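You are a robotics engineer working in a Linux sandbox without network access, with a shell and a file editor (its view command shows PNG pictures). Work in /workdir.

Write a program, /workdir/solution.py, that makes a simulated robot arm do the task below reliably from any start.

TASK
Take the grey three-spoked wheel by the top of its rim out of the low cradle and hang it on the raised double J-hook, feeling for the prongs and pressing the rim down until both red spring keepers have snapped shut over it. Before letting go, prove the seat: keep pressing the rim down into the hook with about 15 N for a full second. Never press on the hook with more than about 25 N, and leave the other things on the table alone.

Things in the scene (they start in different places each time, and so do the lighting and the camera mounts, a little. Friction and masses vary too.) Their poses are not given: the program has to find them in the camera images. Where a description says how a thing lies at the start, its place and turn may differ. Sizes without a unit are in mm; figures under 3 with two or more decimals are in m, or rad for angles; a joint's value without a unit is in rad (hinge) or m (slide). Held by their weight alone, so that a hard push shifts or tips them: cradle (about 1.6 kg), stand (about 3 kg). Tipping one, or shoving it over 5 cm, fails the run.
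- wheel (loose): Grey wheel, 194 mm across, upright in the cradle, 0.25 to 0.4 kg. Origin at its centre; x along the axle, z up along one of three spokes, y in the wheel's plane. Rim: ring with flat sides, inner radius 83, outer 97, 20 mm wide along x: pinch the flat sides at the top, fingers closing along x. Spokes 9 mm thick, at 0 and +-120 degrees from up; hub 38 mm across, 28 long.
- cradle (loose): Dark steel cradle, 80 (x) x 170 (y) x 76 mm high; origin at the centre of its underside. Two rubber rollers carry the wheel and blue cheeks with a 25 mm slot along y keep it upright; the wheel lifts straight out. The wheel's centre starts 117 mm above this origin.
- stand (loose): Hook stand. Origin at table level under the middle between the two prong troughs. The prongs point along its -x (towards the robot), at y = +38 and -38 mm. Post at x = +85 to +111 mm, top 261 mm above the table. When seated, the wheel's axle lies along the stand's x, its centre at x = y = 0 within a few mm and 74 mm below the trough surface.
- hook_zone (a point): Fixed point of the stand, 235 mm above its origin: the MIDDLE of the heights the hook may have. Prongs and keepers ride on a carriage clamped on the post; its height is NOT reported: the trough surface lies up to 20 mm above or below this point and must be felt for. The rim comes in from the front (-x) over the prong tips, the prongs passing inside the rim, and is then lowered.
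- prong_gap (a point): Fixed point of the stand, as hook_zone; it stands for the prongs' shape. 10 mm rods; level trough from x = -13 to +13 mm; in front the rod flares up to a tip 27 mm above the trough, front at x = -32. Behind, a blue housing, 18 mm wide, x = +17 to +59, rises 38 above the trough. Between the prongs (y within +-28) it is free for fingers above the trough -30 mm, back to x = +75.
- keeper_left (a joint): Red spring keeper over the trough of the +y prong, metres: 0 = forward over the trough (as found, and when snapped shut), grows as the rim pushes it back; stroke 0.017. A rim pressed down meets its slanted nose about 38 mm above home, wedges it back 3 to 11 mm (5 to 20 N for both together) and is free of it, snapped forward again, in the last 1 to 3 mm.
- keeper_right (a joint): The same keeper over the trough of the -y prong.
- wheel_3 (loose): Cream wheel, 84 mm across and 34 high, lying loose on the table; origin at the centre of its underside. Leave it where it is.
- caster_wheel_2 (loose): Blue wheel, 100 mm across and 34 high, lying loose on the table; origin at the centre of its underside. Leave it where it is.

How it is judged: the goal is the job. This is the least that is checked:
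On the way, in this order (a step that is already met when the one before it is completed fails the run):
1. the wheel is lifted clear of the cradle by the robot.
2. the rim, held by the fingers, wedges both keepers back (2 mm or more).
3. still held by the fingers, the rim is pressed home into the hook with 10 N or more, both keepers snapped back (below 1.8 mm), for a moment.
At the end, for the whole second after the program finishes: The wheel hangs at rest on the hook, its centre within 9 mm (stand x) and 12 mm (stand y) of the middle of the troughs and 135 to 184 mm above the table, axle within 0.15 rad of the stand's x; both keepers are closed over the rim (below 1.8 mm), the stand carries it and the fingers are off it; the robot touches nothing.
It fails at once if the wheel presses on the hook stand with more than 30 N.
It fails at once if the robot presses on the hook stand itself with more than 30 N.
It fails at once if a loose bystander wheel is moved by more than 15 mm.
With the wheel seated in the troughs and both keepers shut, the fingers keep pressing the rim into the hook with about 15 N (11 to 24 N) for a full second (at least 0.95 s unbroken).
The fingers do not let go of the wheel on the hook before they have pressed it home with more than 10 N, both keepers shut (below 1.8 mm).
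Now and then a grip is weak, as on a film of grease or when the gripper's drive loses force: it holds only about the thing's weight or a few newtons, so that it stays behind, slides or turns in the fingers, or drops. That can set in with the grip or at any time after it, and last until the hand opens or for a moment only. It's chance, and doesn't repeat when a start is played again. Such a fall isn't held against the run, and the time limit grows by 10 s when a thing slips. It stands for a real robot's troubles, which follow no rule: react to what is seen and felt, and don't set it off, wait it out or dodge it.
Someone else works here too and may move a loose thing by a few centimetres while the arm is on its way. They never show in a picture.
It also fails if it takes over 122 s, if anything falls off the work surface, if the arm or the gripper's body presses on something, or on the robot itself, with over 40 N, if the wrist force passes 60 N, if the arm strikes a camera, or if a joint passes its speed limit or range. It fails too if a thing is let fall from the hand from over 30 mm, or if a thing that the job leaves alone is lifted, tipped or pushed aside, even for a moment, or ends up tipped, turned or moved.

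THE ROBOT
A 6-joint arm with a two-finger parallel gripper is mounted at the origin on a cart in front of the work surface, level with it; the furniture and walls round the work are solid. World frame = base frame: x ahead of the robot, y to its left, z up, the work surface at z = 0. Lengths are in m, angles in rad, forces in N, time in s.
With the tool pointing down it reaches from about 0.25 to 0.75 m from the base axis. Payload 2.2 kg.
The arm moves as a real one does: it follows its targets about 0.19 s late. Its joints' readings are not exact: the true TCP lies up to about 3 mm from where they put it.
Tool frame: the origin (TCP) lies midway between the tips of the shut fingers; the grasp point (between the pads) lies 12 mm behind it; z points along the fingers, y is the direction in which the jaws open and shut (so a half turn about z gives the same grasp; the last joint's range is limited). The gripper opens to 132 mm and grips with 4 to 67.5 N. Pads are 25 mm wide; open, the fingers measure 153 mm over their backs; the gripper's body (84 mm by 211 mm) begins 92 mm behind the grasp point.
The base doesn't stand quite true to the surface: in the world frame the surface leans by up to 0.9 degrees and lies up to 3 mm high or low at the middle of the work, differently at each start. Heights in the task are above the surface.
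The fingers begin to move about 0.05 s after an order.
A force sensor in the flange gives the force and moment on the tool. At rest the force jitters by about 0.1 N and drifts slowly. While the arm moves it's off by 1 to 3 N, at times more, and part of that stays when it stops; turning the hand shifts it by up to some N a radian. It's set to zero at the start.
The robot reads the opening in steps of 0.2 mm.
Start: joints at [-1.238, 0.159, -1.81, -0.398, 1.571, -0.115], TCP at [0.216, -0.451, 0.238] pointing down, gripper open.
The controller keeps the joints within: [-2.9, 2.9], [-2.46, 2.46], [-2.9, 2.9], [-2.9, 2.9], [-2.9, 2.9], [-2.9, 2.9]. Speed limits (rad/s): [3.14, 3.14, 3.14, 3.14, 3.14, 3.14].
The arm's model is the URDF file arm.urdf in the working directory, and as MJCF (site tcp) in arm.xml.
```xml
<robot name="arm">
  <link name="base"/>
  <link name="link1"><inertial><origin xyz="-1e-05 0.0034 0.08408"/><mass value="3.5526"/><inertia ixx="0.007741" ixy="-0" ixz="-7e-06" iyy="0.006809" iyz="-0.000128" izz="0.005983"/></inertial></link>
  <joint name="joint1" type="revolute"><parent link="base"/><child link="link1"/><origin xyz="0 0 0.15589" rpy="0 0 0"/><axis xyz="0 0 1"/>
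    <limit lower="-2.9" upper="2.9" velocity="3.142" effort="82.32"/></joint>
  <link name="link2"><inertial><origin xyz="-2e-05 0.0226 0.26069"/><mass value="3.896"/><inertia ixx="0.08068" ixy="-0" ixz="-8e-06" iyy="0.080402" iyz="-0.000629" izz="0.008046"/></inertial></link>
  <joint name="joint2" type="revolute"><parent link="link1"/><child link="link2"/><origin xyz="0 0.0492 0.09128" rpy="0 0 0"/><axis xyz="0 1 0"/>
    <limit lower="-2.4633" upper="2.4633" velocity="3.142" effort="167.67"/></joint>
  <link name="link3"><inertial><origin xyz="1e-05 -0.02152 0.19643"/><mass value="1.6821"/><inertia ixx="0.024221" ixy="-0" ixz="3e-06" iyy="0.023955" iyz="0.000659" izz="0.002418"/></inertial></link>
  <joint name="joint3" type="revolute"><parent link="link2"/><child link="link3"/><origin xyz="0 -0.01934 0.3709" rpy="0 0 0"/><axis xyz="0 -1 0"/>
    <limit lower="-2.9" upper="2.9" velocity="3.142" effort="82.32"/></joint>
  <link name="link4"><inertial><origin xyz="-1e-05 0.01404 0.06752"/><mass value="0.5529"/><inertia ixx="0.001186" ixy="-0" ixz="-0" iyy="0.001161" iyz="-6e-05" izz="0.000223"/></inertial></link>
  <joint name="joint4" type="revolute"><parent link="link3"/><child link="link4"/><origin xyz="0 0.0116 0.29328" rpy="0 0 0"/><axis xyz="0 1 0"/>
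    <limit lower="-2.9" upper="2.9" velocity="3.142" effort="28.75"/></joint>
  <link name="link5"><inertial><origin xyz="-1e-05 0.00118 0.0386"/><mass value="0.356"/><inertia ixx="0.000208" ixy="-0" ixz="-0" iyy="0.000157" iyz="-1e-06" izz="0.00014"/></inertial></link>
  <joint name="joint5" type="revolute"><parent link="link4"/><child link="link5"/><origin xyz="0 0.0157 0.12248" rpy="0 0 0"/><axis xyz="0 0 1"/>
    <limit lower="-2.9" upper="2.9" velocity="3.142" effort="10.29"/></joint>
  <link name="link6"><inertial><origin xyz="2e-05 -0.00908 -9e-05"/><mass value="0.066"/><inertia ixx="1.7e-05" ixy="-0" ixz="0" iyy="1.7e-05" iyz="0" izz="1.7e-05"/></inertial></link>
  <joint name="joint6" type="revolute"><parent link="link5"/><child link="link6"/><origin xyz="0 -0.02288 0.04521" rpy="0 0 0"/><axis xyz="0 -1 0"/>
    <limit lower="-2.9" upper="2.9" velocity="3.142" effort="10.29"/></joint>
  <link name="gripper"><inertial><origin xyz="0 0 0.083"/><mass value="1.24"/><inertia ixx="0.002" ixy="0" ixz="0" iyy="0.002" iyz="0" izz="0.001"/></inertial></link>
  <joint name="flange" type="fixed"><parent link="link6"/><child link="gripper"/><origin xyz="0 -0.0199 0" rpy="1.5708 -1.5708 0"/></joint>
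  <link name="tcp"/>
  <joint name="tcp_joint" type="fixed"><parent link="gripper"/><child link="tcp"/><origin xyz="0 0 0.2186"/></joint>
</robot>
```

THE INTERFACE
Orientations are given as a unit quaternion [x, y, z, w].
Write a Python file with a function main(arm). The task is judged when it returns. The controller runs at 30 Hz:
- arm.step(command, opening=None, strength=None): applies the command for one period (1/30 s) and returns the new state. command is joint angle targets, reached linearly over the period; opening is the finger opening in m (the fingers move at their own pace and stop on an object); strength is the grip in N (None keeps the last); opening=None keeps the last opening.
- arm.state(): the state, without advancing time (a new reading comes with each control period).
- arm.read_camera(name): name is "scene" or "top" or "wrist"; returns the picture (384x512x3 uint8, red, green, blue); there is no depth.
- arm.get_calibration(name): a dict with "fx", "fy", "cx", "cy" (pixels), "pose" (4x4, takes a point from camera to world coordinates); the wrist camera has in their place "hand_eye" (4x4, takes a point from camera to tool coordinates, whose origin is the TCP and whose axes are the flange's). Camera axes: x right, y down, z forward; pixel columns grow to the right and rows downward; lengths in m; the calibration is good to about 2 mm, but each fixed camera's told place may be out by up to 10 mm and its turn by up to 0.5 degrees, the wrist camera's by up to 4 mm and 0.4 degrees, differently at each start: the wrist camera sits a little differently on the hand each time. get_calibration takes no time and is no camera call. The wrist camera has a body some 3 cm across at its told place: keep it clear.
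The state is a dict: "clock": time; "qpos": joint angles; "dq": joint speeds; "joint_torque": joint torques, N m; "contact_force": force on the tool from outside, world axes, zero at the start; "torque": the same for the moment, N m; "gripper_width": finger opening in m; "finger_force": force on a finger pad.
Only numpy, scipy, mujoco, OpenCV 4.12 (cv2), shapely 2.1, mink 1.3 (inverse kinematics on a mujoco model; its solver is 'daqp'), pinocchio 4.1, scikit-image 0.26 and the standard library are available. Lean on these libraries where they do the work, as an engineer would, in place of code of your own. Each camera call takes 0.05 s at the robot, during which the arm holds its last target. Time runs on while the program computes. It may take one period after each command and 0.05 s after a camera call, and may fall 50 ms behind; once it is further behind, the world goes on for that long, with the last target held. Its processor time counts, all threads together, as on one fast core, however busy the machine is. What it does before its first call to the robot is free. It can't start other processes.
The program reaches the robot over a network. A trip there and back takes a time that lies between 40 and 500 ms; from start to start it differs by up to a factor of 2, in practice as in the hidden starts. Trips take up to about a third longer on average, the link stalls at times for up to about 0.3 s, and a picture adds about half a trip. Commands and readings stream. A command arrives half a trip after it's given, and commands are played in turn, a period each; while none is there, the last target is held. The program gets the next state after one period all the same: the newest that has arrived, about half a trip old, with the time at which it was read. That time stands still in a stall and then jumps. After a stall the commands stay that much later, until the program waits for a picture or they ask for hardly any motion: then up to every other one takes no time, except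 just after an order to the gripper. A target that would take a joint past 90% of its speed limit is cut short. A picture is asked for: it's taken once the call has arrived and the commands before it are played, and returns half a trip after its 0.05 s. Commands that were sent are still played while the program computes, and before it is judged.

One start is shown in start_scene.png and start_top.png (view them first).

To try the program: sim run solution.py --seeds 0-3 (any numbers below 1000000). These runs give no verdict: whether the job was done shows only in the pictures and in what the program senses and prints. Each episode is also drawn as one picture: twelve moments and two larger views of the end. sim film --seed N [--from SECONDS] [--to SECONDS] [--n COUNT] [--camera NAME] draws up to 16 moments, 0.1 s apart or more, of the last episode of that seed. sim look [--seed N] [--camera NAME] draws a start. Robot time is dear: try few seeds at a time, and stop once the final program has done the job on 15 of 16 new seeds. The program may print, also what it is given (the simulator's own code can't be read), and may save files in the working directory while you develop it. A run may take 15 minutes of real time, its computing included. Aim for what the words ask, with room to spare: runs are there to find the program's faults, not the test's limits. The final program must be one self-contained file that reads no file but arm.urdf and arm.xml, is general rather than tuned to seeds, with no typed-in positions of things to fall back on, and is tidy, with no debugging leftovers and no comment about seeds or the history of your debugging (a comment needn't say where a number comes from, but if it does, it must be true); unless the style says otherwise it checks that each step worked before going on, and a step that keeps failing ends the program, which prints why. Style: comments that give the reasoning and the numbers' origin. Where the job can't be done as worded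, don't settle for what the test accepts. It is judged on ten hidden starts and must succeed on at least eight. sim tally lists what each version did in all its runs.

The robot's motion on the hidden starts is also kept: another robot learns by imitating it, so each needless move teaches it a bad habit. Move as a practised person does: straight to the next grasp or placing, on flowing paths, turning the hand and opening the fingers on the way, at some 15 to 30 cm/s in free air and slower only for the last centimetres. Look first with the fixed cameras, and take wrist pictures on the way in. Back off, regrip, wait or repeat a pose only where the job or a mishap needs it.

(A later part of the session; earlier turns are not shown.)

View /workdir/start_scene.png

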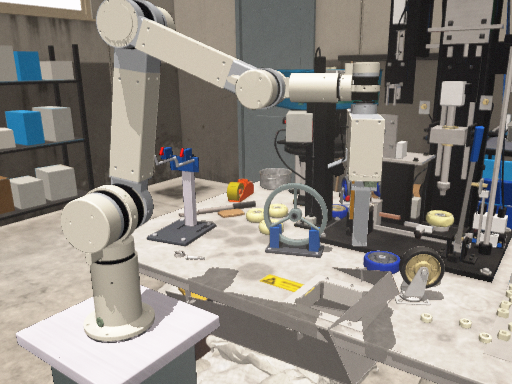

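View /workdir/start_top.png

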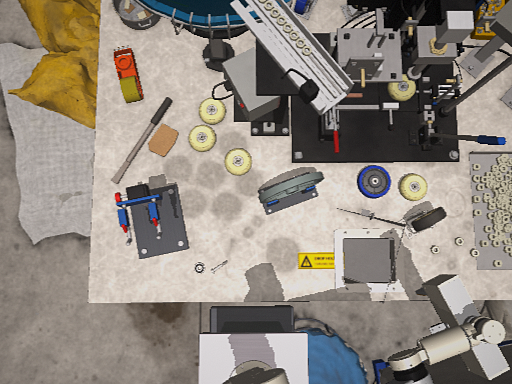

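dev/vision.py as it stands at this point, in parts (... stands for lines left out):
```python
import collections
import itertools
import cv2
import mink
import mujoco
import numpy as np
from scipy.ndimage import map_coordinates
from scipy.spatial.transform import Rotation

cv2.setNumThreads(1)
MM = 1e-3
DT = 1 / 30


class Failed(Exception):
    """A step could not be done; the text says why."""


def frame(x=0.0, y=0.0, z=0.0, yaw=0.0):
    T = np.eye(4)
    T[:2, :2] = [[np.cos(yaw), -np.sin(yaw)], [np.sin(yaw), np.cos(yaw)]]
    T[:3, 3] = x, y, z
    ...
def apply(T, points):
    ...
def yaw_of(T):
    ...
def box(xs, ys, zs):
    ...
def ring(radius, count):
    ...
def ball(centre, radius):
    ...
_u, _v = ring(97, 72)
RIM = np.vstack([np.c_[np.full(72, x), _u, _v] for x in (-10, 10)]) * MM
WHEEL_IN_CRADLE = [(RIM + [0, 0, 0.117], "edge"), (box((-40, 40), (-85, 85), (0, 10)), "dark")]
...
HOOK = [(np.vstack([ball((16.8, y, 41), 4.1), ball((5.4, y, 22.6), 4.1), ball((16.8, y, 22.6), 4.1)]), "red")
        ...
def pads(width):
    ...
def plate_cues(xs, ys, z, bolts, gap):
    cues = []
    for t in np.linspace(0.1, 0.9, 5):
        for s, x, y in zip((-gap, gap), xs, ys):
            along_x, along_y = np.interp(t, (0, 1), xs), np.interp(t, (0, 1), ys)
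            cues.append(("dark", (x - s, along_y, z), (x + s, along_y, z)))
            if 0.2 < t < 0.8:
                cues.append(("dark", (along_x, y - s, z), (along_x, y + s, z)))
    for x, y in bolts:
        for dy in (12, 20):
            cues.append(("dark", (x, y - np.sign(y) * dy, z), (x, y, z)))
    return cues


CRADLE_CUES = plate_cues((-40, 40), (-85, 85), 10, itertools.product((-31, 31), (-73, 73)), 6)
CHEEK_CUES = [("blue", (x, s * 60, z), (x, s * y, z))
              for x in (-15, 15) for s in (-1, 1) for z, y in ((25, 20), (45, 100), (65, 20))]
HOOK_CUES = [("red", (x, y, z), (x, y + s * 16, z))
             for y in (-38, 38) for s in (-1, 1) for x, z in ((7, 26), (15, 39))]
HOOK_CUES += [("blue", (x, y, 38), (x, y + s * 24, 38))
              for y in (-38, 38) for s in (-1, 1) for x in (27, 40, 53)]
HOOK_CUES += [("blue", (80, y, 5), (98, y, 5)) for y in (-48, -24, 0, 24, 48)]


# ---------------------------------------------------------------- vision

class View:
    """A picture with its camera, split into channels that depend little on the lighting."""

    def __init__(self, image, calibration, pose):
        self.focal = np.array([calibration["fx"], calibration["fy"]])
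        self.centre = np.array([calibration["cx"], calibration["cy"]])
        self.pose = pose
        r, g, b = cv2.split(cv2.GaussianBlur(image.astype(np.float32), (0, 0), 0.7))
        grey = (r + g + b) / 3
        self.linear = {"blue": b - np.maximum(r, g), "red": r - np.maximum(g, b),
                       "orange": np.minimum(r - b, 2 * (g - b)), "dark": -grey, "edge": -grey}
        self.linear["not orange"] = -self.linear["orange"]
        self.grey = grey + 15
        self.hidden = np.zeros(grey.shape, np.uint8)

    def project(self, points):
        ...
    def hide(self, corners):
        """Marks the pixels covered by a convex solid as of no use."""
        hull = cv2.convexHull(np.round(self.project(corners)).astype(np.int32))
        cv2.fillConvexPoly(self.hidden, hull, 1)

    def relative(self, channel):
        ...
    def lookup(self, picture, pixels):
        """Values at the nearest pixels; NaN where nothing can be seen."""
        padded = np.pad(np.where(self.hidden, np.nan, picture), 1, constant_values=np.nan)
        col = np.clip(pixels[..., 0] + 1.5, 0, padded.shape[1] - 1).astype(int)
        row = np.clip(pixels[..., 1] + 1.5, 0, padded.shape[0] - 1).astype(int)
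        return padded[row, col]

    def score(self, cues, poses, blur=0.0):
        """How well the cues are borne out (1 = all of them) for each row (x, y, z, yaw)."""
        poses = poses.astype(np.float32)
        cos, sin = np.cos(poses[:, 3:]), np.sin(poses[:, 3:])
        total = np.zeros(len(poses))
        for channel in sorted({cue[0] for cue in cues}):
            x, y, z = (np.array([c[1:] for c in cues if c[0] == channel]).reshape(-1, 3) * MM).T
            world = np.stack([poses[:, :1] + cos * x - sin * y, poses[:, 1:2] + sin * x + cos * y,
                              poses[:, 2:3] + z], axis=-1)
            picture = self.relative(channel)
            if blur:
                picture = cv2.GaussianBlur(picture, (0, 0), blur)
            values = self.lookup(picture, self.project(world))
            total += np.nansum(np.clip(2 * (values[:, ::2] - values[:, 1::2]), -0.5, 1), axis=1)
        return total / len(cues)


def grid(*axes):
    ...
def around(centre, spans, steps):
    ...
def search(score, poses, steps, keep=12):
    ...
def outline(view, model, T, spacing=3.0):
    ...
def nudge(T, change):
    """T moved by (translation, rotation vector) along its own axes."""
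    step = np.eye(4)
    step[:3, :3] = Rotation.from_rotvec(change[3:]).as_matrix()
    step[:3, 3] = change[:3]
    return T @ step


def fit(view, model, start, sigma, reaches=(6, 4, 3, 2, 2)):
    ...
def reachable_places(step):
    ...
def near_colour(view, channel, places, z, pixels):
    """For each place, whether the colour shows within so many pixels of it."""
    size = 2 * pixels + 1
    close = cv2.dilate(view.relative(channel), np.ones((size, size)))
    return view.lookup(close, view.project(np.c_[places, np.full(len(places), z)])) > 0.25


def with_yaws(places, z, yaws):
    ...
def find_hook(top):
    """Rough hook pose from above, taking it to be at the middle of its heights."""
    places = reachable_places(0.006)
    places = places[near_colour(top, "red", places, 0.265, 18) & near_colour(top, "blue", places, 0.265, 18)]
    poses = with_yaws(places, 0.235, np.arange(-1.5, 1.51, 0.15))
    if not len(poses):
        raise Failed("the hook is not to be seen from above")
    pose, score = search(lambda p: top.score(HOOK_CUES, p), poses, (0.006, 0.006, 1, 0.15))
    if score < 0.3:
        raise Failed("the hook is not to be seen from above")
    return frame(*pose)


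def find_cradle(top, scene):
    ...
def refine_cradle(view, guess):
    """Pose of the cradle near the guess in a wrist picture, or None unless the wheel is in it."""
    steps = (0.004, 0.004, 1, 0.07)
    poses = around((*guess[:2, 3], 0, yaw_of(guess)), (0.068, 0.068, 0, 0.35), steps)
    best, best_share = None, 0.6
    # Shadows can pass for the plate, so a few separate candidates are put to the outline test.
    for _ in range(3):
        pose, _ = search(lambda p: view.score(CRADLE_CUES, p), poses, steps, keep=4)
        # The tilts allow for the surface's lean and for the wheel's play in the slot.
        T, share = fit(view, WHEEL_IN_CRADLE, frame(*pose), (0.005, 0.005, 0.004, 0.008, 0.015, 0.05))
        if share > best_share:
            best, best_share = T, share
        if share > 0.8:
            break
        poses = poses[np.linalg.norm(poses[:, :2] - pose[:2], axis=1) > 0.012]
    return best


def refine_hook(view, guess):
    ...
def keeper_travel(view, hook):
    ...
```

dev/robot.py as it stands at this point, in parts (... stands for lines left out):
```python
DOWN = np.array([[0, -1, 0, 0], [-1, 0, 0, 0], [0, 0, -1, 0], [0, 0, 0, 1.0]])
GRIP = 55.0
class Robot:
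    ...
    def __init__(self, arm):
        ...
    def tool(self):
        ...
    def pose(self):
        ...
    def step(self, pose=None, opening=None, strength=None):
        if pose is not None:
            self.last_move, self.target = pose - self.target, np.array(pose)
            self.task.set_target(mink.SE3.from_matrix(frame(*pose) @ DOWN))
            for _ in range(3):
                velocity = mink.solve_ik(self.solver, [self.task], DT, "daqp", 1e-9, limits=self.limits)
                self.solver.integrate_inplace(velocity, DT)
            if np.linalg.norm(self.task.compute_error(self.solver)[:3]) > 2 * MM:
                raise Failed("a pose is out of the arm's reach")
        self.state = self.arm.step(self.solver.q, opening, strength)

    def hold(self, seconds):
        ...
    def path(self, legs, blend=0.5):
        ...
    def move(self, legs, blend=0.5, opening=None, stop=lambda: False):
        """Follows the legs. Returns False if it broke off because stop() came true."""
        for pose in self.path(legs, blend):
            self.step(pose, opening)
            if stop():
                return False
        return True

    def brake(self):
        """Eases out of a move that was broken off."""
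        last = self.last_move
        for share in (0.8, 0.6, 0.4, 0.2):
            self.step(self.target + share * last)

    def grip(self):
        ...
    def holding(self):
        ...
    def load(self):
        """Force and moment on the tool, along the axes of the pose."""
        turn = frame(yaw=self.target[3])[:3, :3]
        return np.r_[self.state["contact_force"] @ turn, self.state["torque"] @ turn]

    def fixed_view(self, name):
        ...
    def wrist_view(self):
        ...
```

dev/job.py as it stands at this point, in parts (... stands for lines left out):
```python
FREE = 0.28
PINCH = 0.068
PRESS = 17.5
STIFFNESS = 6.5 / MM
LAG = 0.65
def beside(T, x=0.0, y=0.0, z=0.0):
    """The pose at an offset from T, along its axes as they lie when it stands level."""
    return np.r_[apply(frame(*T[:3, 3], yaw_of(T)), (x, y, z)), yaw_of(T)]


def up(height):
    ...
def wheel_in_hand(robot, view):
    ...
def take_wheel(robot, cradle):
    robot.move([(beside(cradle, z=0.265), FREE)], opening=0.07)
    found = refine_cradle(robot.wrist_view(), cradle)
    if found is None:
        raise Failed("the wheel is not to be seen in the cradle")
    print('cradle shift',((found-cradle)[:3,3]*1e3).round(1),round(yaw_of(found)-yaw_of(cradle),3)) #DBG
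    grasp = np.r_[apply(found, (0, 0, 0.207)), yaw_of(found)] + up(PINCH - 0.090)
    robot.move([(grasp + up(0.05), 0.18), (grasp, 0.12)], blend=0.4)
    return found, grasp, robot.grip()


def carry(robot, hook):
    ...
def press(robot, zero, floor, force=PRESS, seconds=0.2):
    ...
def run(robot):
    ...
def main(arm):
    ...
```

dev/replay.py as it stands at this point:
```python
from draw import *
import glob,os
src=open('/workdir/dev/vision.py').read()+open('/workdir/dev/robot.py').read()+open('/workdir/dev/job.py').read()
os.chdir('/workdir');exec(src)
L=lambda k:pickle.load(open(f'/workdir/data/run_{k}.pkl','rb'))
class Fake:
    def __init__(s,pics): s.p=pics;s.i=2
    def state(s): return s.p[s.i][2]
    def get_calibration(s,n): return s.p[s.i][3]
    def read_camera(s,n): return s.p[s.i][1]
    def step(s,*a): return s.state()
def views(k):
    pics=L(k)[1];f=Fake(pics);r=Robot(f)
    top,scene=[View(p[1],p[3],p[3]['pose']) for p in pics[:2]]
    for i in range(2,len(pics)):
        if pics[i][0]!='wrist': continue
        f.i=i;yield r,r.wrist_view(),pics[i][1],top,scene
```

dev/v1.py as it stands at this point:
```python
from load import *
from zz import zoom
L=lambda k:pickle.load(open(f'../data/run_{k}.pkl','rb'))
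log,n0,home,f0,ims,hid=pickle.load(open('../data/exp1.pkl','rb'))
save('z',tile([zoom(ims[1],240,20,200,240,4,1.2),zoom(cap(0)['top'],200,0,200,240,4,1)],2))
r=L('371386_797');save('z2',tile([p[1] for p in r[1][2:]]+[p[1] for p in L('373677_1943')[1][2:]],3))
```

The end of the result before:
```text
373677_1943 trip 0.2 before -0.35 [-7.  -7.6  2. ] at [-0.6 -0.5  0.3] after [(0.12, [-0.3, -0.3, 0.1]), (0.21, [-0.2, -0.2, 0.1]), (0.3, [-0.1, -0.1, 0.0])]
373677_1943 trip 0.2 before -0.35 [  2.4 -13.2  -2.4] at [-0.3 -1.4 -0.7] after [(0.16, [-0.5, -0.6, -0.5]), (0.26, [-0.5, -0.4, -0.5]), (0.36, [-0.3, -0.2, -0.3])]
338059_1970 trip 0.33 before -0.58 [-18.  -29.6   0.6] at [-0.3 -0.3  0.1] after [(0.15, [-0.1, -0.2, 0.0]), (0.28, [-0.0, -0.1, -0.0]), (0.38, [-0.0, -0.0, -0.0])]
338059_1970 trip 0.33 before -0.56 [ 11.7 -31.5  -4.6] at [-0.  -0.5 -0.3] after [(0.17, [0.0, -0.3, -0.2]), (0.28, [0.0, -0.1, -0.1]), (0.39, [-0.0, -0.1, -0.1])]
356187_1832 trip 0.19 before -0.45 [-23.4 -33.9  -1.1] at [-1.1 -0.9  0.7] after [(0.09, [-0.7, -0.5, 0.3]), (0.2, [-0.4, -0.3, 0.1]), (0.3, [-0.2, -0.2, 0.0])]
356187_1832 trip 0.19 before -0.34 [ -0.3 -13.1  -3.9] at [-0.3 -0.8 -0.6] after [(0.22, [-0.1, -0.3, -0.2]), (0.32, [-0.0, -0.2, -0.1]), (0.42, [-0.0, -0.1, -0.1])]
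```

```bash
cd /workdir; cat > solution.py <<'E'
"""Takes the spoked wheel out of its cradle and presses it home on the double J-hook.

The fixed cameras give the rough places. One wrist picture above the wheel and one in
front of the hook give the exact ones, also if a thing was moved meanwhile. The seat is
found by force, checked in a picture, and proved by a steady press before the hand opens.
"""
import collections
import functools
import itertools

import cv2
import mink
import mujoco
import numpy as np
from scipy.ndimage import map_coordinates
from scipy.spatial.transform import Rotation

cv2.setNumThreads(1)  # The time of all threads counts, so more of them gain nothing.
MM = 1e-3
DT = 1 / 30


class Failed(Exception):
    """A step could not be done; the text says why."""


def frame(x=0.0, y=0.0, z=0.0, yaw=0.0):
    T = np.eye(4)
    T[:2, :2] = [[np.cos(yaw), -np.sin(yaw)], [np.sin(yaw), np.cos(yaw)]]
    T[:3, 3] = x, y, z
    return T


def apply(T, points):
    return np.asarray(points) @ T[:3, :3].T + T[:3, 3]


def yaw_of(T):
    return np.arctan2(T[1, 0], T[0, 0])


def nudge(T, change):
    """T moved by (translation, rotation vector) along its own axes."""
    step = np.eye(4)
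    step[:3, :3] = Rotation.from_rotvec(change[3:]).as_matrix()
    step[:3, 3] = change[:3]
    return T @ step


# ---------------------------------------------------------------- shapes
# Sizes in this section are written in mm. The wheel's and the cradle's overall sizes are
# from the task sheet; bolts, cheeks, hook parts and pads were measured in wrist pictures.

def box(xs, ys, zs):
    return np.array(list(itertools.product(xs, ys, zs))) * MM


def ball(centre, radius):
    """40 points spread evenly over a sphere."""
    k = np.arange(40) + 0.5
    z = 1 - k / 20
    r, turn = np.sqrt(1 - z * z), k * np.pi * (3 - np.sqrt(5))
    return np.add(centre, radius * np.c_[r * np.cos(turn), r * np.sin(turn), z]) * MM


def rim(half_width):
    angles = np.arange(72) * 2 * np.pi / 72
    return np.array([(x, 97 * np.cos(a), 97 * np.sin(a))
                     for x in (-half_width, half_width) for a in angles]) * MM


# A model is a list of convex solids (corners, channel), those nearer to a camera above
# them first. The channel is the version of the picture in which the solid stands out.
WHEEL_IN_CRADLE = [(rim(10) + [0, 0, 0.117], "edge"), (box((-40, 40), (-85, 85), (0, 10)), "dark")]
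GRIPPED_RIM = rim(9.7)  # Between the pads the rim looks 0.6 mm narrower than it is.

# The hook's origin lies on the trough surface, midway between the prongs.
PRONGS = (-38, 38)
KEEPERS = [(np.vstack([ball((x, y, z), 4.1) for x, z in ((16.8, 41), (5.4, 22.6), (16.8, 22.6))]), "red")
           for y in PRONGS]
CARRIAGE = [(box((17.8, 58.2), (y - 8.5, y + 8.5), (6, 38)), "blue") for y in PRONGS]
CARRIAGE += [(box((77, 83.3), (-54.3, 54.3), (-42, 5.6)), "blue")]


def pads(opening):
    half = opening / 2 / MM
    return [(box((-11, 11), (s * half, s * (half + 3)), (-59, -1)), "orange") for s in (-1, 1)]


# For the wide search a thing is a list of cues: (channel, a point where the channel is
# high, a point nearby where it is low). The cradle's are its plate's edges and bright bolts.
PLATE_CUES = [("dark", (s * 34, y, 10), (s * 46, y, 10)) for s in (-1, 1) for y in (-68, -34, 0, 34, 68)]
PLATE_CUES += [("dark", (x, s * 79, 10), (x, s * 91, 10)) for s in (-1, 1) for x in (-16, 0, 16)]
PLATE_CUES += [("dark", (x, s * y, 10), (x, s * 73, 10)) for s in (-1, 1) for x in (-31, 31) for y in (53, 61)]
CHEEK_CUES = [("blue", (x, s * 60, z), (x, s * y, z))
              for x in (-15, 15) for s in (-1, 1) for z, y in ((25, 20), (45, 100), (65, 20))]
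HOOK_CUES = [("red", (x, y, z), (x, y + s * 16, z))
             for y in PRONGS for s in (-1, 1) for x, z in ((7, 26), (15, 39))]
HOOK_CUES += [("blue", (x, y, 38), (x, y + s * 24, 38)) for y in PRONGS for s in (-1, 1) for x in (27, 40, 53)]
HOOK_CUES += [("blue", (80, y, 5), (98, y, 5)) for y in (-48, -24, 0, 24, 48)]


# ---------------------------------------------------------------- vision

class View:
    """A picture with its camera, split into channels that depend little on the lighting."""

    def __init__(self, image, calibration, pose):
        self.focal = np.array([calibration["fx"], calibration["fy"]])
        self.centre = np.array([calibration["cx"], calibration["cy"]])
        self.pose = pose
        r, g, b = cv2.split(cv2.GaussianBlur(image.astype(np.float32), (0, 0), 0.7))
        self.grey = (r + g + b) / 3 + 15  # The offset keeps noise in black parts small.
        orange = np.minimum(r - b, 2 * (g - b))
        self.linear = {"blue": b - np.maximum(r, g), "red": r - np.maximum(g, b), "orange": orange,
                       "not orange": -orange, "dark": -self.grey, "edge": self.grey}
        self.hidden = np.zeros(self.grey.shape, np.uint8)

    def project(self, points):
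        local = (points - self.pose[:3, 3]) @ self.pose[:3, :3]
        return local[..., :2] / np.maximum(local[..., 2:], 0.01) * self.focal + self.centre

    def hide(self, corners):
        """Marks the pixels covered by a convex solid as of no use."""
        hull = cv2.convexHull(np.round(self.project(corners)).astype(np.int32))
        cv2.fillConvexPoly(self.hidden, hull, 1)

    @functools.lru_cache(maxsize=8)
    def relative(self, channel):
        """The channel in proportion to the brightness, so that shadows change its contrasts little."""
        if channel == "dark":
            return -np.log(self.grey)
        return np.clip(self.linear[channel] / self.grey, 0, 0.5)

    def lookup(self, picture, pixels):
        """Values at the nearest pixels; NaN where nothing can be seen."""
        padded = np.pad(np.where(self.hidden, np.nan, picture), 1, constant_values=np.nan)
        col = np.clip(pixels[..., 0] + 1.5, 0, padded.shape[1] - 1).astype(int)
        row = np.clip(pixels[..., 1] + 1.5, 0, padded.shape[0] - 1).astype(int)
        return padded[row, col]

    def score(self, cues, poses, blur=0.0):
        """How well the cues are borne out (1 = all of them) for each row (x, y, z, yaw)."""
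        cos, sin = np.cos(poses[:, 3:]), np.sin(poses[:, 3:])
        total = np.zeros(len(poses))
        for channel in sorted({cue[0] for cue in cues}):
            x, y, z = (np.array([c[1:] for c in cues if c[0] == channel]).reshape(-1, 3) * MM).T
            world = np.stack([poses[:, :1] + cos * x - sin * y, poses[:, 1:2] + sin * x + cos * y,
                              poses[:, 2:3] + z], axis=-1)
            picture = self.relative(channel)
            if blur:
                picture = cv2.GaussianBlur(picture, (0, 0), blur)
            values = self.lookup(picture, self.project(world))
            total += np.nansum(np.clip(2 * (values[:, ::2] - values[:, 1::2]), -0.5, 1), axis=1)
        return total / len(cues)


def grid(*axes):
    return np.stack(np.meshgrid(*axes, indexing="ij"), axis=-1).reshape(-1, len(axes))


def around(centre, steps, counts):
    return grid(*[c + step * np.arange(-n, n + 1) for c, step, n in zip(centre, steps, counts)])


def search(score, poses, steps, keep=12):
    """The best of the poses and its score, after a finer look round the most promising ones."""
    if not len(poses):
        return None, 0.0
    best = poses[np.argsort(-score(poses))[:keep]]
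    poses = np.vstack([around(pose, np.divide(steps, 3), (2, 2, 0, 2)) for pose in best])
    scores = score(poses)
    return poses[scores.argmax()], scores.max()


def outline(view, model, T):
    """Visible outline of each solid, every 3 px: (channel, points in the model, outward normals)."""
    images = [view.project(apply(T, corners)).astype(np.float32) for corners, _ in model]
    orders = [cv2.convexHull(image, returnPoints=False).ravel() for image in images]
    for i, ((corners, channel), image, order) in enumerate(zip(model, images, orders)):
        loop = np.r_[order, order[0]]
        sides = np.diff(image[loop], axis=0)
        lengths = np.linalg.norm(sides, axis=1)
        run = np.r_[0, np.cumsum(lengths)]
        at = np.arange(1.5, run[-1], 3)
        side = np.searchsorted(run, at) - 1
        points = np.column_stack([np.interp(at, run, c) for c in corners[loop].T])
        normals = sides[side][:, ::-1] * [1, -1] / lengths[side, None]
        probes = view.project(apply(T, points)) + 1.5 * normals
        free = np.ones(len(points), bool)
        for j, (other, other_order) in enumerate(zip(images, orders)):
            # No edge shows behind a nearer solid, nor against a solid of the same colour.
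            if j < i or (j > i and model[j][1] == channel):
                hull = other[other_order]
                edge = np.roll(hull, -1, axis=0) - hull
                offset = probes[:, None] - hull
                free &= (edge[:, 0] * offset[..., 1] < edge[:, 1] * offset[..., 0]).any(axis=1)
        yield channel, points[free], normals[free]


def find_edges(view, channel, pixels, normals, reach):
    """Distance along each normal to where the channel falls off, and a weight from 0 to 1."""
    def along(picture, shifts):
        line = pixels[:, None] + shifts[:, None] * normals[:, None]
        return map_coordinates(picture, [line[..., 1], line[..., 0]], order=1, mode="nearest")

    shifts = np.arange(-reach, reach + 0.01, 0.5)
    fall = along(view.linear[channel], shifts - 1) - along(view.linear[channel], shifts + 1)
    if channel == "edge":  # Grey on grey: either side may be the brighter one.
        fall = np.abs(fall)
    contrast = fall / along(view.grey, shifts)
    if channel in ("red", "blue"):  # With the colour on both sides, it is only a shadow's edge.
        contrast *= along(view.relative(channel), shifts + 2.5) < 0.3
    peak = np.zeros(fall.shape, bool)
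    peak[:, 1:-1] = (fall[:, 1:-1] >= fall[:, :-2]) & (fall[:, 1:-1] > fall[:, 2:])
    # Of several clear edges the nearest is taken; a parabola then places it between the samples.
    liking = peak * np.minimum(contrast, 0.3) * (1 - 0.4 * (shifts / reach) ** 2)
    n, k = np.arange(len(pixels)), np.clip(liking.argmax(axis=1), 1, len(shifts) - 2)
    before, top, after = fall[n, k - 1], fall[n, k], fall[n, k + 1]
    vertex = np.clip(0.5 * (after - before) / np.maximum(2 * top - before - after, 1e-6), -0.5, 0.5)
    return shifts[k] + 0.5 * vertex, peak[n, k] * np.clip((contrast[n, k] - 0.04) / 0.08, 0, 1)


def fit(view, model, start, sigma, reaches=(6, 4, 3, 2, 2)):
    """Pulls the model's outline onto the edges in the picture, looking `reaches` px far in turn.

    sigma says how far the pose may be from the start, along and about its own axes.
    Returns the pose and the share of the visible outline that lies on an edge.
    """
    change, share, prior = np.zeros(6), 0.0, np.diag(np.asarray(sigma, float) ** -2)
    for reach in reaches:
        T = nudge(start, change)
        neighbours = [nudge(start, change + 1e-5 * axis) for axis in np.eye(6)]
        rows = []
        for channel, points, normals in outline(view, model, T):
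            pixels = view.project(apply(T, points))
            ends = np.stack([pixels - (reach + 1) * normals, pixels + (reach + 1) * normals])
            seen = ~np.isnan(view.lookup(view.grey, ends)).any(axis=0)
            slopes = [((view.project(apply(N, points)) - pixels) * normals).sum(axis=1) / 1e-5
                      for N in neighbours]
            rows.append(np.column_stack([*slopes, *find_edges(view, channel, pixels, normals, reach)])[seen])
        rows = np.vstack(rows)
        if len(rows) < 20:
            return start, 0.0
        J, gap, weight = rows[:, :6], rows[:, 6], rows[:, 7]
        # Robust least squares. Neighbouring points share their errors, hence 2 px for each.
        step = np.zeros(6)
        for scale in (reach, reach / 2, reach / 4):
            w = weight / (1 + ((gap - J @ step) / scale) ** 2) / 2.0 ** 2
            step = np.linalg.solve(J.T * w @ J + prior, J.T * w @ gap - prior @ change)
        change += step
        share = np.mean((weight > 0.3) & (np.abs(gap - J @ step) < 1))
    return nudge(start, change), share


def reachable_places(step, z):
    places = grid(np.arange(0.2, 0.75, step), np.arange(-0.6, 0.6, step), [z])
    radius = np.hypot(places[:, 0], places[:, 1])
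    return places[(radius > 0.25) & (radius < 0.75)]


def near_colour(view, channel, places, pixels):
    """For each place, whether the colour shows within so many pixels of it."""
    close = cv2.dilate(view.relative(channel), np.ones((2 * pixels + 1, 2 * pixels + 1)))
    return view.lookup(close, view.project(places)) > 0.25


def facing_robot(places, step):
    """Poses at the places, in all turns that have their -x side towards the robot."""
    yaws = np.arange(-np.pi / 2, np.pi / 2, step)
    return np.c_[np.repeat(places, len(yaws), axis=0), np.tile(yaws, len(places))]


def find_hook(top):
    """Rough hook pose from above, taking it to be at the middle of its heights."""
    steps = (0.006, 0.006, 0, 0.15)
    places = reachable_places(steps[0], 0.235)
    places = places[near_colour(top, "red", places, 18) & near_colour(top, "blue", places, 18)]
    pose, score = search(lambda p: top.score(HOOK_CUES, p), facing_robot(places, steps[3]), steps)
    if score < 0.4:
        raise Failed("the top camera does not show the hook")
    return frame(*pose)


def find_cradle(top, scene):
    """Rough cradle pose from its dark plate seen from above and its blue cheeks seen from the side."""
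    steps = (0.008, 0.008, 0, 0.13)
    places = reachable_places(steps[0], 0.0)
    grey = top.lookup(cv2.blur(top.grey, (9, 9)), top.project(places))
    places = places[(grey < 0.85 * np.nanmedian(grey)) & near_colour(scene, "blue", places + (0, 0, 0.045), 25)]
    # The two cameras disagree by some pixels, so the side view is blurred and counts half.
    pose, score = search(lambda p: top.score(PLATE_CUES, p) + 0.5 * scene.score(CHEEK_CUES, p, blur=3),
                         facing_robot(places, steps[3]), steps)
    if score < 0.4:
        raise Failed("the fixed cameras do not show the cradle")
    return frame(*pose)


def refine_cradle(view, guess):
    """Pose of the cradle, within 6 cm of the guess, in a wrist picture; None unless the wheel is in it."""
    steps = (0.004, 0.004, 0, 0.09)
    poses = around((*guess[:2, 3], 0, yaw_of(guess)), steps, (15, 15, 0, 3))
    best, best_share = None, 0.65
    # Shadows can pass for the plate, so a few separate candidates are put to the outline test.
    for _ in range(5):
        pose, _ = search(lambda p: view.score(PLATE_CUES, p), poses, steps, keep=4)
        # The tilts allow for the surface's lean and for the wheel's play in the slot.
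        T, share = fit(view, WHEEL_IN_CRADLE, frame(*pose), (0.005, 0.005, 0.004, 0.008, 0.015, 0.05),
                       (8, 6, 4, 3, 2, 2))
        if share > best_share:
            best, best_share = T, share
        if share > 0.8:
            break
        poses = poses[np.linalg.norm(poses[:, :2] - pose[:2], axis=1) > 0.012]
    return best


def refine_hook(view, guess):
    """Pose of the hook, height included, within 6 cm of the guess, in a wrist picture; or None."""
    steps = (0.006, 0.006, 0.014, 0.1)
    poses = around((*guess[:2, 3], 0.235, yaw_of(guess)), steps, (10, 10, 1, 2))
    pose, _ = search(lambda p: view.score(HOOK_CUES, p), poses, steps)
    best, best_share = None, 0.6
    # The cues fix the housings' place better than their turn, so a poor fit is tried at other turns.
    for yaw in (yaw_of(guess), pose[3], pose[3] - 0.15, pose[3] + 0.15):
        start = frame(*pose) @ frame(0.03, yaw=yaw - pose[3]) @ frame(-0.03)
        T, share = fit(view, KEEPERS + CARRIAGE, start, (0.01, 0.01, 0.02, 0.008, 0.008, 0.1),
                       (12, 9, 6, 4, 3, 2, 2))
        if share > best_share:
            best, best_share = T, share
        if share > 0.72:
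            break
    return best


def keepers_shut(view, hook):
    """For each keeper that the hand does not hide, whether its nose stands forward."""
    hook, _ = fit(view, CARRIAGE, hook, (0.002, 0.002, 0.001, 0.002, 0.002, 0.01))
    xs = np.arange(-4, 4.5, 0.25)
    # Shut, the nose reaches forward to x = 1.3 mm; wedged behind the rim, only to 7 mm or more.
    lines = [view.project(apply(hook, grid(xs, [y], [22.6]) * MM)) for y in PRONGS]
    reds = [view.lookup(view.relative("red"), line) for line in lines]
    return [red.max() > 0.3 for red in reds if not np.isnan(red).any()]


# ---------------------------------------------------------------- the arm

# The tool in a frame along whose x the fingers close, pointing down, camera on the -y side.
DOWN = np.array([[0, -1, 0, 0], [-1, 0, 0, 0], [0, 0, -1, 0], [0, 0, 0, 1.0]])
GRIP = 55.0  # N. Carries the press in the pads' friction down to a coefficient of 0.2.


class Robot:
    """The arm with the hand pointing down. A pose is (x, y, z of the TCP, yaw of the jaws)."""

    def __init__(self, arm):
        model = mujoco.MjModel.from_xml_path("arm.xml")
        self.solver, self.reader = mink.Configuration(model), mink.Configuration(model)
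        self.task = mink.FrameTask("tcp", "site", position_cost=1.0, orientation_cost=0.3)
        self.limits = [mink.ConfigurationLimit(model)]
        self.arm = arm
        self.state = arm.state()
        self.solver.update(self.state["qpos"])
        self.trail = [self.pose()]  # Every pose ordered so far.
        self.lens = arm.get_calibration("wrist")
        self.hand_eye = None

    @property
    def target(self):
        return self.trail[-1]

    def tool(self):
        self.reader.update(self.state["qpos"])
        return self.reader.get_transform_frame_to_world("tcp", "site").as_matrix()

    def pose(self):
        T = self.tool() @ DOWN.T
        return np.r_[T[:3, 3], yaw_of(T)]

    def load(self):
        """Force and moment on the tool, along the axes of the pose."""
        turn = frame(yaw=self.target[3])[:3, :3]
        return np.r_[self.state["contact_force"] @ turn, self.state["torque"] @ turn]

    def holding(self):
        """Whether the opening is that of the 20 mm rim."""
        return abs(self.state["gripper_width"] - 0.020) < 0.003

    def firm(self):
        return self.holding() and self.state["finger_force"] > GRIP / 2

    def step(self, pose=None, opening=None):
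        if pose is not None:
            self.trail.append(pose)
            self.task.set_target(mink.SE3.from_matrix(frame(*pose) @ DOWN))
            for _ in range(3):
                velocity = mink.solve_ik(self.solver, [self.task], DT, "daqp", 1e-9, limits=self.limits)
                self.solver.integrate_inplace(velocity, DT)
            if np.linalg.norm(self.task.compute_error(self.solver)[:3]) > 2 * MM:
                raise Failed("a pose is out of the arm's reach")
        self.state = self.arm.step(self.solver.q, opening, GRIP)

    def hold(self, seconds, opening=None):
        for _ in range(round(seconds / DT)):
            self.step(opening=opening)

    def path(self, legs, blend):
        """Poses, one a period, along legs (pose, speed), with corners and ends eased over `blend` s."""
        poses, times = [self.target], [0.0]
        for pose, speed in legs:
            change = pose - poses[-1]
            # The hand turns at 1 rad/s at most, a third of the joints' limit.
            times.append(times[-1] + max(np.linalg.norm(change[:3]) / speed, abs(change[3]), 1e-3))
            poses.append(pose)
        window = np.hanning(round(blend / DT) + 2)[1:-1]
        at = np.arange(2 - len(window), times[-1] / DT + len(window)) * DT
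        return np.column_stack([np.convolve(np.interp(at, times, column), window / window.sum(), "valid")
                                for column in np.transpose(poses)])

    def move(self, legs, blend=0.5, opening=None, stop=lambda: False):
        """Follows the legs. Returns False if it broke off because stop() came true."""
        for pose in self.path(legs, blend):
            self.step(pose, opening)
            if stop():
                return False
        return True

    def brake(self):
        """Eases out of a move that was broken off."""
        stride = self.trail[-1] - self.trail[-2]
        for share in (0.8, 0.6, 0.4, 0.2):
            self.step(self.target + share * stride)

    def grip(self):
        """Shuts the fingers; returns whether they have a firm hold of the rim."""
        # No reading can tell of the order before a trip over the network has passed.
        self.hold(0.4, opening=0.0)
        start = self.state["clock"]
        while not self.firm() and self.state["clock"] < start + 1.0:
            self.step()
        return self.firm()

    def fixed_view(self, name):
        calibration = self.arm.get_calibration(name)
        return View(self.arm.read_camera(name), calibration, calibration["pose"])

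    def wrist_view(self, settle=0.33):
        """A wrist picture, once the lagging arm has come to rest, with the hand's own parts marked."""
        self.hold(settle)
        image = self.arm.read_camera("wrist")
        self.state = self.arm.state()
        opening, tool = self.state["gripper_width"], self.tool()
        if self.hand_eye is None:
            self.hand_eye = self.locate_camera(image, opening)
        view = View(image, self.lens, tool @ self.hand_eye)
        view.hide(apply(tool, box((-26, 26), (-106, 106), (-150, -118))))
        half = opening / 2 / MM
        for s in (-1, 1):
            view.hide(apply(tool, np.vstack([box((-13, 13), (s * half, s * (half + 11)), (0,)),
                                             box((-13, 13), (s * half, s * (half + 19)), (-104,))])))
        return view

    def locate_camera(self, image, opening):
        """The told mount may be 4 mm out, more than the trough's play; the open pads show the true one."""
        view = View(image, self.lens, self.lens["hand_eye"])
        view.hidden[295:] = 1  # Below this row the gripper's body may begin.
        shift, share = fit(view, pads(opening), np.eye(4), [0.003] * 3 + [0.004] * 3, (12, 8, 4, 2, 2))
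        if share < 0.5:
            raise Failed("the wrist camera does not show the finger pads")
        return np.linalg.inv(shift) @ self.lens["hand_eye"]

    def wheel_in_hand(self, view, expected):
        """The wheel's centre from the TCP, along the axes of the pose; `expected` if it can't be made out."""
        hand, hidden = self.tool() @ DOWN.T, view.hidden
        rows = np.indices(hidden.shape)[0]
        # How far it has slid shows in how wide the rim looks against the pads ...
        view.hidden = (rows < 215) | (rows > 280)
        T, share = fit(view, [(GRIPPED_RIM, "not orange")], hand @ frame(*expected),
                       (0.0005, 0.001, 0.03, 1e-4, 0.001, 0.001))
        start = T if share > 0.3 else hand @ frame(*expected)
        # ... and how far it has swung in where the rim ends, near the top of the picture.
        view.hidden = rows > 140
        T, share = fit(view, [(GRIPPED_RIM, "edge")], start, (0.0005, 0.02, 1e-4, 1e-4, 0.001, 0.01),
                       (24, 12, 6, 4, 2, 2))
        view.hidden = hidden
        return apply(np.linalg.inv(hand), (T if share > 0.5 else start)[:3, 3]) * (0, 1, 1)


# ---------------------------------------------------------------- the job

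FREE = 0.28  # m/s in free air.
# Height of the TCP above the wheel's centre. At 64 mm the rim (83 to 97 mm) lies in the
# middle of the 59 mm pads and can slide some way in either direction.
PINCH = 0.064

# The feeder track, part of the fixed machine behind the work, overhangs the far places of the
# cradle. It begins at x = 0.68 (triangulated), and the gripper's body meets its underside with
# the TCP at z = 0.231 (felt). Beyond OVERHANG the hand stays low, which takes a deeper pinch.
OVERHANG = 0.66
LOW_PINCH = 0.048

# Force between rim and hook: the fingers' 15 N plus the wheel's 2.5 to 4 N, to the middle of
# the 11 to 24 N allowed. SHOVE is for the stiffest keepers (20 N) and stays under 25 N.
PRESS, SHOVE = 17.5, 22.0
# On the hook the arm yields at 4 to 5 N/mm, and an order shows in the readings after 0.4 to
# 0.55 s (both measured). Both are taken a little high, so the force is approached from below.
STIFFNESS, LAG = 5.5 / MM, 0.6


def beside(T, x=0.0, y=0.0, z=0.0):
    """The pose at an offset from T, along its axes as they lie when it stands level."""
    return np.r_[apply(frame(*T[:3, 3], yaw_of(T)), (x, y, z)), yaw_of(T)]


def up(height):
    return np.array([0, 0, height, 0])


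def overreach(cradle):
    """How far back along the axle the hand must be for its 211 x 84 mm body to clear the overhang."""
    cos, sin = np.cos(yaw_of(cradle)), abs(np.sin(yaw_of(cradle)))
    return max(0.0, (cradle[0, 3] + 0.1055 * cos + 0.042 * sin - OVERHANG) / cos)


def reach_for_wheel(robot, cradle):
    """Brings the open fingers round the top of the rim. Returns the cradle's pose and the pinch."""
    back = overreach(cradle)
    opening = min(0.07 + 2 * back, 0.132)
    hover = beside(cradle, -back, 0, 0.25)  # 36 mm above the rim.
    last = hover + (robot.target - hover) * 0.02 / max(np.linalg.norm((robot.target - hover)[:3]), 0.02)
    robot.move([(last, FREE), (hover, 0.12)], opening=opening)
    for _ in range(2):
        found = refine_cradle(robot.wrist_view(), cradle)
        if found is not None:
            break
        robot.move([(robot.target + up(0.03), 0.15)])  # From higher up the fingers hide less.
    else:
        raise Failed("the wheel is not to be seen in the cradle")

    back = overreach(found)
    pinch = LOW_PINCH if back else PINCH
    top = frame(*apply(found, (0, 0, 0.214)), yaw_of(found))
    legs = [(beside(top, z=0.015), 0.15)]
    if back:
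        # Down in front of the overhang, then in under it with the far finger past the rim.
        aside = min(back, opening / 2 - 0.022)
        legs = [(beside(top, -back, 0, 0.008), 0.1), (beside(top, -aside, 0, 0.007), 0.08),
                (beside(top, z=-0.01), 0.1)]
    grasp = beside(top, z=pinch - 0.097)
    for pose in robot.path(legs + [(grasp, 0.1)], blend=0.35):
        # Wide-open fingers narrow as the hand comes over the rim, to keep off the machine behind.
        robot.step(pose, min(opening, 0.07 + 2 * np.linalg.norm((robot.pose() - grasp)[:2])))
    return found, pinch


def carry(robot, cradle, hook):
    """Lifts the wheel out and brings it in front of the hook. Breaks off if the grip gives way."""
    grasp, back = frame(*robot.target), overreach(cradle)
    if back:
        # The rim clears the cheeks after 45 mm. The slow end keeps the turn backwards tight.
        legs = [(beside(grasp, z=0.045), 0.1), (beside(grasp, z=0.053), 0.04),
                (beside(grasp, -0.008, 0, 0.054), 0.06), (beside(grasp, -back - 0.02, 0, 0.054), 0.18)]
    else:
        # High enough that a wheel sliding in the fingers is out of either them or the slot.
        legs = [(beside(grasp, z=0.04), 0.13), (beside(grasp, z=0.1), 0.22)]
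    # 95 mm out, the wheel passes 53 mm in front of the prong tips, enough for a hook that has
    # been moved, and 80 mm up the wrist camera sees both housings at any hook height.
    x, y, _ = apply(np.linalg.inv(hook), legs[-1][0][:3])
    if x > -0.095:
        legs.append((beside(hook, -0.095, np.clip(y, -0.175, 0.175), 0.06), FREE))
    legs += [(beside(hook, -0.095, 0.01 + 0.02 * np.sign(y), 0.078), FREE), (beside(hook, -0.095, 0.01, 0.08), 0.12)]
    # Under the overhang a wheel that has slid can't be put back, so a weak grip is no reason to stop.
    sound = robot.holding if back else robot.firm
    if robot.move(legs, stop=lambda: not sound()):
        return True
    robot.brake()
    return False


def put_back(robot, way, slid):
    """Retraces the way to the cradle, allowing for how the wheel has slid in the fingers."""
    poses = [beside(frame(*pose), *-slid) for pose in way[::-1]]
    slot = poses[-1] + up(0.002)
    legs = [(pose, 0.2 if pose[2] > slot[2] + 0.065 else 0.08) for pose in poses[::3] if pose[2] > slot[2]]
    if not robot.move(legs + [(slot, 0.04)], blend=0.3, stop=lambda: not robot.holding()):
        robot.brake()


def fetch_wheel(robot, cradle, hook):
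    """Brings the wheel before the hook in a sound grip. Returns the wrist view and the wheel's offset."""
    for _ in range(4):
        cradle, pinch = reach_for_wheel(robot, cradle)
        begin, gripped = len(robot.trail) - 1, np.array([0, 0, -pinch])
        if robot.grip():
            arrived = carry(robot, cradle, hook)
            view = robot.wrist_view() if robot.holding() else None
            if robot.holding():
                wheel = robot.wheel_in_hand(view, gripped)
                slid = wheel - gripped
                # The camera measures to about 1 mm, and a sound grip is up to 4 mm off sideways.
                sound = robot.firm() and abs(slid[2]) < 0.005 and abs(slid[1]) < 0.009
                if arrived and (sound or (overreach(cradle) and slid[2] < -0.004)):
                    return view, wheel
                put_back(robot, robot.trail[begin:], slid)
        print("The grip did not hold; taking the wheel anew.")
        robot.hold(0.2, opening=0.07)
        if robot.target[2] < 0.222:  # Straight up off the rim first, staying under the overhang.
            robot.move([(robot.target + up(cradle[2, 3] + 0.222 - robot.target[2]), 0.12),
                        (beside(cradle, -overreach(cradle), 0, 0.223), 0.12)], blend=0.3)
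    raise Failed("the fingers keep losing the wheel")


def seat_pose(hook, wheel):
    """Where the hand is when the wheel, held at this offset, is home: centre 74 mm below the troughs."""
    return beside(hook, -0.001, -wheel[1], -0.074 - wheel[2])


def bring_in(robot, home, zero):
    """In over the prong tips and down past the keepers' noses. Returns False if the rim seems stuck."""
    # At 48 mm above home the rim clears the tips (27 mm) and the keepers' tops (45 mm), and the
    # prongs are still well above the lower spokes. The last 7 mm are left to the force control.
    entry = home + up(0.048)
    legs = [(beside(frame(*entry), -0.02, 0, 0.004), 0.15), (entry, 0.06), (home + up(0.007), 0.022)]
    peak = 0.0
    for pose in robot.path(legs, blend=0.35):
        robot.step(pose)
        felt, height = robot.load()[2] - zero[2], robot.pose()[2] - home[2]
        peak = max(peak, felt) if height < 0.045 else 0.0
        if felt > SHOVE or (felt > 6 and height > 0.043):
            return True  # Something is met early: the rest is felt slowly.
    # Once the rim is past the noses, 22 mm above home, only their friction is left: about a third.
    return felt < max(0.65 * peak, 4.0)


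def press(robot, zero, floor, force=PRESS, seconds=0.0):
    """Feels down until the rim bears on both prongs with the force, and keeps it up for so long.

    Returns False if the TCP sinks below `floor` instead, which means that the fingers slide.
    Each reading is set against the order that caused it, LAG earlier, so the delay does not
    wind the force up; and nothing new is ordered while the link stalls.
    """
    sent = collections.deque([robot.target] * round(LAG / DT), maxlen=round(LAG / DT))
    began = clock = robot.state["clock"]
    since, pushing = None, not seconds
    while since is None or clock - since < seconds:
        if robot.pose()[2] < floor or not robot.holding():
            return False
        if clock > began + 20:
            raise Failed("the force on the hook does not settle")
        _, _, felt, moment, _, _ = robot.load() - zero
        # The joints' friction makes small corrections jerky, so a force that is near is left alone.
        pushing = felt < force - (0.7 if pushing else 2.5)
        # On one prong alone the moment about the axle is 1.3 N m or more: the hand gives way sideways.
        lopsided = abs(moment) > 0.9
        wanted = beside(frame(*sent[0]), 0, moment * MM, (felt - force) / STIFFNESS) - robot.target
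        _, sideways, down = wanted[:3] @ frame(yaw=robot.target[3])[:3, :3]
        down = np.clip(down, -0.005 * DT * pushing, 0.015 * DT * (felt > force + 2.5))
        sideways = np.clip(sideways, -0.003 * DT, 0.003 * DT) * (lopsided and sideways * moment > 0)
        if pushing or felt > force + 4.5 or (lopsided and clock < began + 6):
            since = None
        elif since is None:
            since = clock
        robot.step(beside(frame(*robot.target), 0, sideways, down))
        while robot.state["clock"] == clock:
            robot.step()
        sent.append(robot.target)
        clock = robot.state["clock"]
    return True


def ease_off(robot):
    """Takes the push off, so that the arm does not jump when the fingers open."""
    robot.move([(robot.target + up(robot.pose()[2] + 0.001 - robot.target[2]), 0.03)], blend=0.15)


def regrip(robot, wheel, briefly):
    """Renews a grip that can't press, the wheel resting on the hook. Returns the wheel's new offset."""
    ease_off(robot)
    robot.hold(0.15 if briefly else 0.4, opening=0.027 if briefly else 0.04)
    rise = max(0.0, LOW_PINCH + wheel[2]) if briefly else PINCH + wheel[2]
    if abs(rise) > 0.002:  # The rim has come near the pads' upper end.
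        robot.move([(robot.target + up(rise), 0.1)], blend=0.2)
        wheel = wheel - (0, 0, rise)
    robot.grip()
    return wheel


def seat_wheel(robot, hook, wheel, zero):
    """Presses the rim home, sees the keeper shut, and proves the seat."""
    home = seat_pose(hook, wheel)
    free, slips = bring_in(robot, home, zero), 0
    for _ in range(7):
        floor = min(home[2] - 0.008, robot.pose()[2] - 0.004)
        if free and press(robot, zero, floor):
            # The hand hides the far keeper, but with the rim on both prongs it is as free as the near one.
            shut = keepers_shut(robot.wrist_view(settle=0), hook)
            if not all(shut):
                print("A keeper is still open; pressing harder.")
                free = press(robot, zero, floor, SHOVE, 0.3)
                continue
            if press(robot, zero, floor, seconds=1.1):
                return
        before, wheel = wheel, robot.wheel_in_hand(robot.wrist_view(settle=0.1), wheel)
        if wheel[2] - before[2] > 0.004 or not robot.firm():
            slips += 1
            print("The fingers slide on the rim.")
            # A slip may be over already: the hand opens only if it goes on or the pads run out.
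            if slips > 1 or not free or not robot.firm() or wheel[2] > -LOW_PINCH:
                wheel = regrip(robot, wheel, briefly=slips < 3)
                if not robot.holding():
                    raise Failed("the rim is no longer between the fingers")
        home, free = seat_pose(hook, wheel), True
    raise Failed("the rim can't be pressed home")


def let_go(robot, hook):
    """Opens, withdraws upwards and checks the result, now that both keepers are in sight."""
    ease_off(robot)
    robot.hold(0.2, opening=0.05)
    robot.move([(beside(hook, z=0.075), 0.18)])
    view = robot.wrist_view()
    _, share = fit(view, [(rim(10), "edge")], hook @ frame(z=-0.074), (0.004, 0.003, 0.002, 1e-4, 0.02, 0.03))
    if share < 0.4:
        raise Failed("the wheel is not to be seen on the hook")
    if not all(keepers_shut(view, hook)):
        raise Failed("the wheel hangs, but a keeper is not shut")


def hang_wheel(robot):
    top, scene = robot.fixed_view("top"), robot.fixed_view("scene")
    rough, cradle = find_hook(top), find_cradle(top, scene)
    view, wheel = fetch_wheel(robot, cradle, rough)
    hook = refine_hook(view, rough)
    if hook is None:
        robot.move([(robot.target + up(0.05), 0.15)])  # From higher up the camera takes in more.
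        hook = refine_hook(robot.wrist_view(), rough)
    if hook is None:
        raise Failed("the wrist camera does not show the hook")
    # Zeroed at rest, with the wheel in hand and the hand turned, the sensor reads the hook's push.
    seat_wheel(robot, hook, wheel, robot.load())
    let_go(robot, hook)


def main(arm):
    try:
        hang_wheel(Robot(arm))
        print("Done: the wheel hangs on the hook with both keepers shut.")
    except Failed as reason:
        print(f"Stopped: {reason}.")
E
cd dev; python3 - <<'E'
s=open('wrap.py').read()
s+='''
def _spy(name,fmt,obj=None):
    f=getattr(obj,name) if obj else globals()[name]
    def g(*a,**k):
        r=f(*a,**k);print(' ',name,fmt(r,*a,**k));return r
    setattr(obj,name,g) if obj else globals().__setitem__(name,g)
_mm=lambda v:(np.asarray(v)*1e3).round(1).tolist()
_fit=fit;_SH=[]
def fit(*a,**k):
    r=_fit(*a,**k);_SH.append(round(float(r[1]),2));return r
def _sh():
    x=list(_SH);_SH.clear();return x
_sf=lambda r,v,g:(None if r is None else (_mm(r[:3,3]),round(float(yaw_of(r)),2),'shift',_mm((r-g)[:3,3]),round(float(yaw_of(r)-yaw_of(g)),2)),_sh())
_spy('refine_cradle',_sf);_spy('refine_hook',_sf)
_spy('wheel_in_hand',lambda r,*a:(_mm(r),_sh()),Robot)
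_spy('keepers_shut',lambda r,*a:([bool(x) for x in r],_sh()))
def _bi(r,robot,home,zero):
    MARK.update(home=home,zero=zero,t0=robot.state['clock']-3.5);return bool(r)
_spy('bring_in',_bi)
_spy('press',lambda r,robot,zero,*a,**k:(r,round(robot.state['clock'],1),_mm((robot.pose()-MARK['home'])[:3]),(robot.load()-zero).round(1).tolist()))
_spy('let_go',lambda r,robot,h:(robot.load()-MARK['zero']).round(1).tolist())
'''
open('wrap.py','w').write(s)
s=open('replay.py').read().replace("src=open('/workdir/dev/vision.py').read()+open('/workdir/dev/robot.py').read()+open('/workdir/dev/job.py').read()","src=open('/workdir/solution.py').read()")
open('replay.py','w').write(s)
E
cat > t6.py <<'E'
from replay import *
for i in range(12):
    d=cap(i);top,scene=[View(d[n],d[n+'_cal'],d[n+'_cal']['pose']) for n in('top','scene')]
    C=find_cradle(top,scene);print(P(find_hook(top)),P(C),overreach(C))
for k in('371386_797','373677_1943','338059_1970','356187_1832'):
    for i,(r,v,im,top,scene) in enumerate(views(k)):
        if i==0: print(k,P(refine_cradle(v,find_cradle(top,scene))))
        if i==1: H=refine_hook(v,find_hook(top));print(P(H))
        if i in(1,2): print([r.wheel_in_hand(v,np.array([0,y,z])).round(4) for y,z in((0,-.068),(.01,-.045),(-.012,-.09))])
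        if i>1: print(keepers_shut(v,H))
E
OMP_NUM_THREADS=1 python3 t6.py
```

```text
[516.  204.  235.    0.    0.   -4.1] [498.7 -18.7   0.    0.    0.   14.3] 0.0
[436.  242.  235.    0.    0.   13.1] [562.7 -34.7   0.    0.    0.   14.3] 0.015752856233933157
[410.  316.  235.    0.    0.   -1.2] [ 597.3 -136.     0.     0.     0.    -5.6] 0.04664097073238216
[478.  230.  235.    0.    0.   21.7] [480.   -8.    0.    0.    0.   44.1] 0.0
[508.  190.  235.    0.    0.   10.3] [ 530.7 -104.     0.     0.     0.     1.9] 0.0
[504.  296.  235.    0.    0.    1.7] [ 613.3 -186.7    0.     0.     0.    -3.1] 0.06104055137722783
[494.  186.  235.    0.    0.   21.7] [ 424.  -146.7    0.     0.     0.    -5.6] 0.0
[444.  224.  235.    0.    0.    4.5] [517.3  37.3   0.    0.    0.    6.8] 0.0
[452.  234.  235.    0.    0.    1.7] [421.3 -80.    0.    0.    0.   -0.6] 0.0
[482.  274.  235.    0.    0.   -1.2] [ 570.7 -136.     0.     0.     0.    24.2] 0.026436312207508583
[486.  230.  235.    0.    0.   21.7] [ 440.  -125.3    0.     0.     0.     4.3] 0.0
[460.  194.  235.    0.    0.   -1.2] [ 605.3 -173.3    0.     0.     0.   -25.4] 0.0649451313063981
371386_797 [ 540.9 -107.5   -2.    -0.     0.6    3.5]
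[520.  188.8 233.3   0.    1.    9.8]
[array([ 0.    , -0.0018, -0.0696]), array([ 0.    , -0.0016, -0.0685]), array([ 0.    , -0.0017, -0.0693])]
373677_1943 [565.9 -46.   -5.    0.1   0.8   8.7]
[443.4 233.2 227.9   0.    0.7  12.2]
[array([-0.    , -0.0012, -0.0685]), array([-0.   , -0.001, -0.067]), array([-0.    , -0.0012, -0.0684])]
[array([-0.    , -0.0012, -0.0686]), array([-0.    , -0.0009, -0.0673]), array([-0.    , -0.0012, -0.0684])]
[np.True_]
[np.True_, np.True_]
338059_1970 [485.   -1.3  -6.8  -0.2  -0.8  45.3]
[466.  260.  234.3   0.1   0.2  19.2]
[array([-0.    , -0.0002, -0.0701]), array([-0.    , -0.0001, -0.0689]), array([-0.    , -0.012 , -0.0697])]
[array([ 0.    , -0.0001, -0.0699]), array([ 0.    ,  0.    , -0.0688]), array([ 0.    , -0.0001, -0.0696])]
[np.True_]
[np.True_, np.True_]
356187_1832 [ 429.  -140.6   -1.9    0.1    0.8   -6.5]
[501.8 192.2 216.1   0.3   0.8  23. ]
[array([ 0.    , -0.0034, -0.0688]), array([ 0.    , -0.0032, -0.0672]), array([ 0.    , -0.0034, -0.0688])]
[array([ 0.    , -0.0004, -0.0686]), array([ 0.    , -0.0002, -0.0673]), array([ 0.    , -0.0004, -0.0688])]
[np.True_]
[np.True_, np.True_]
```

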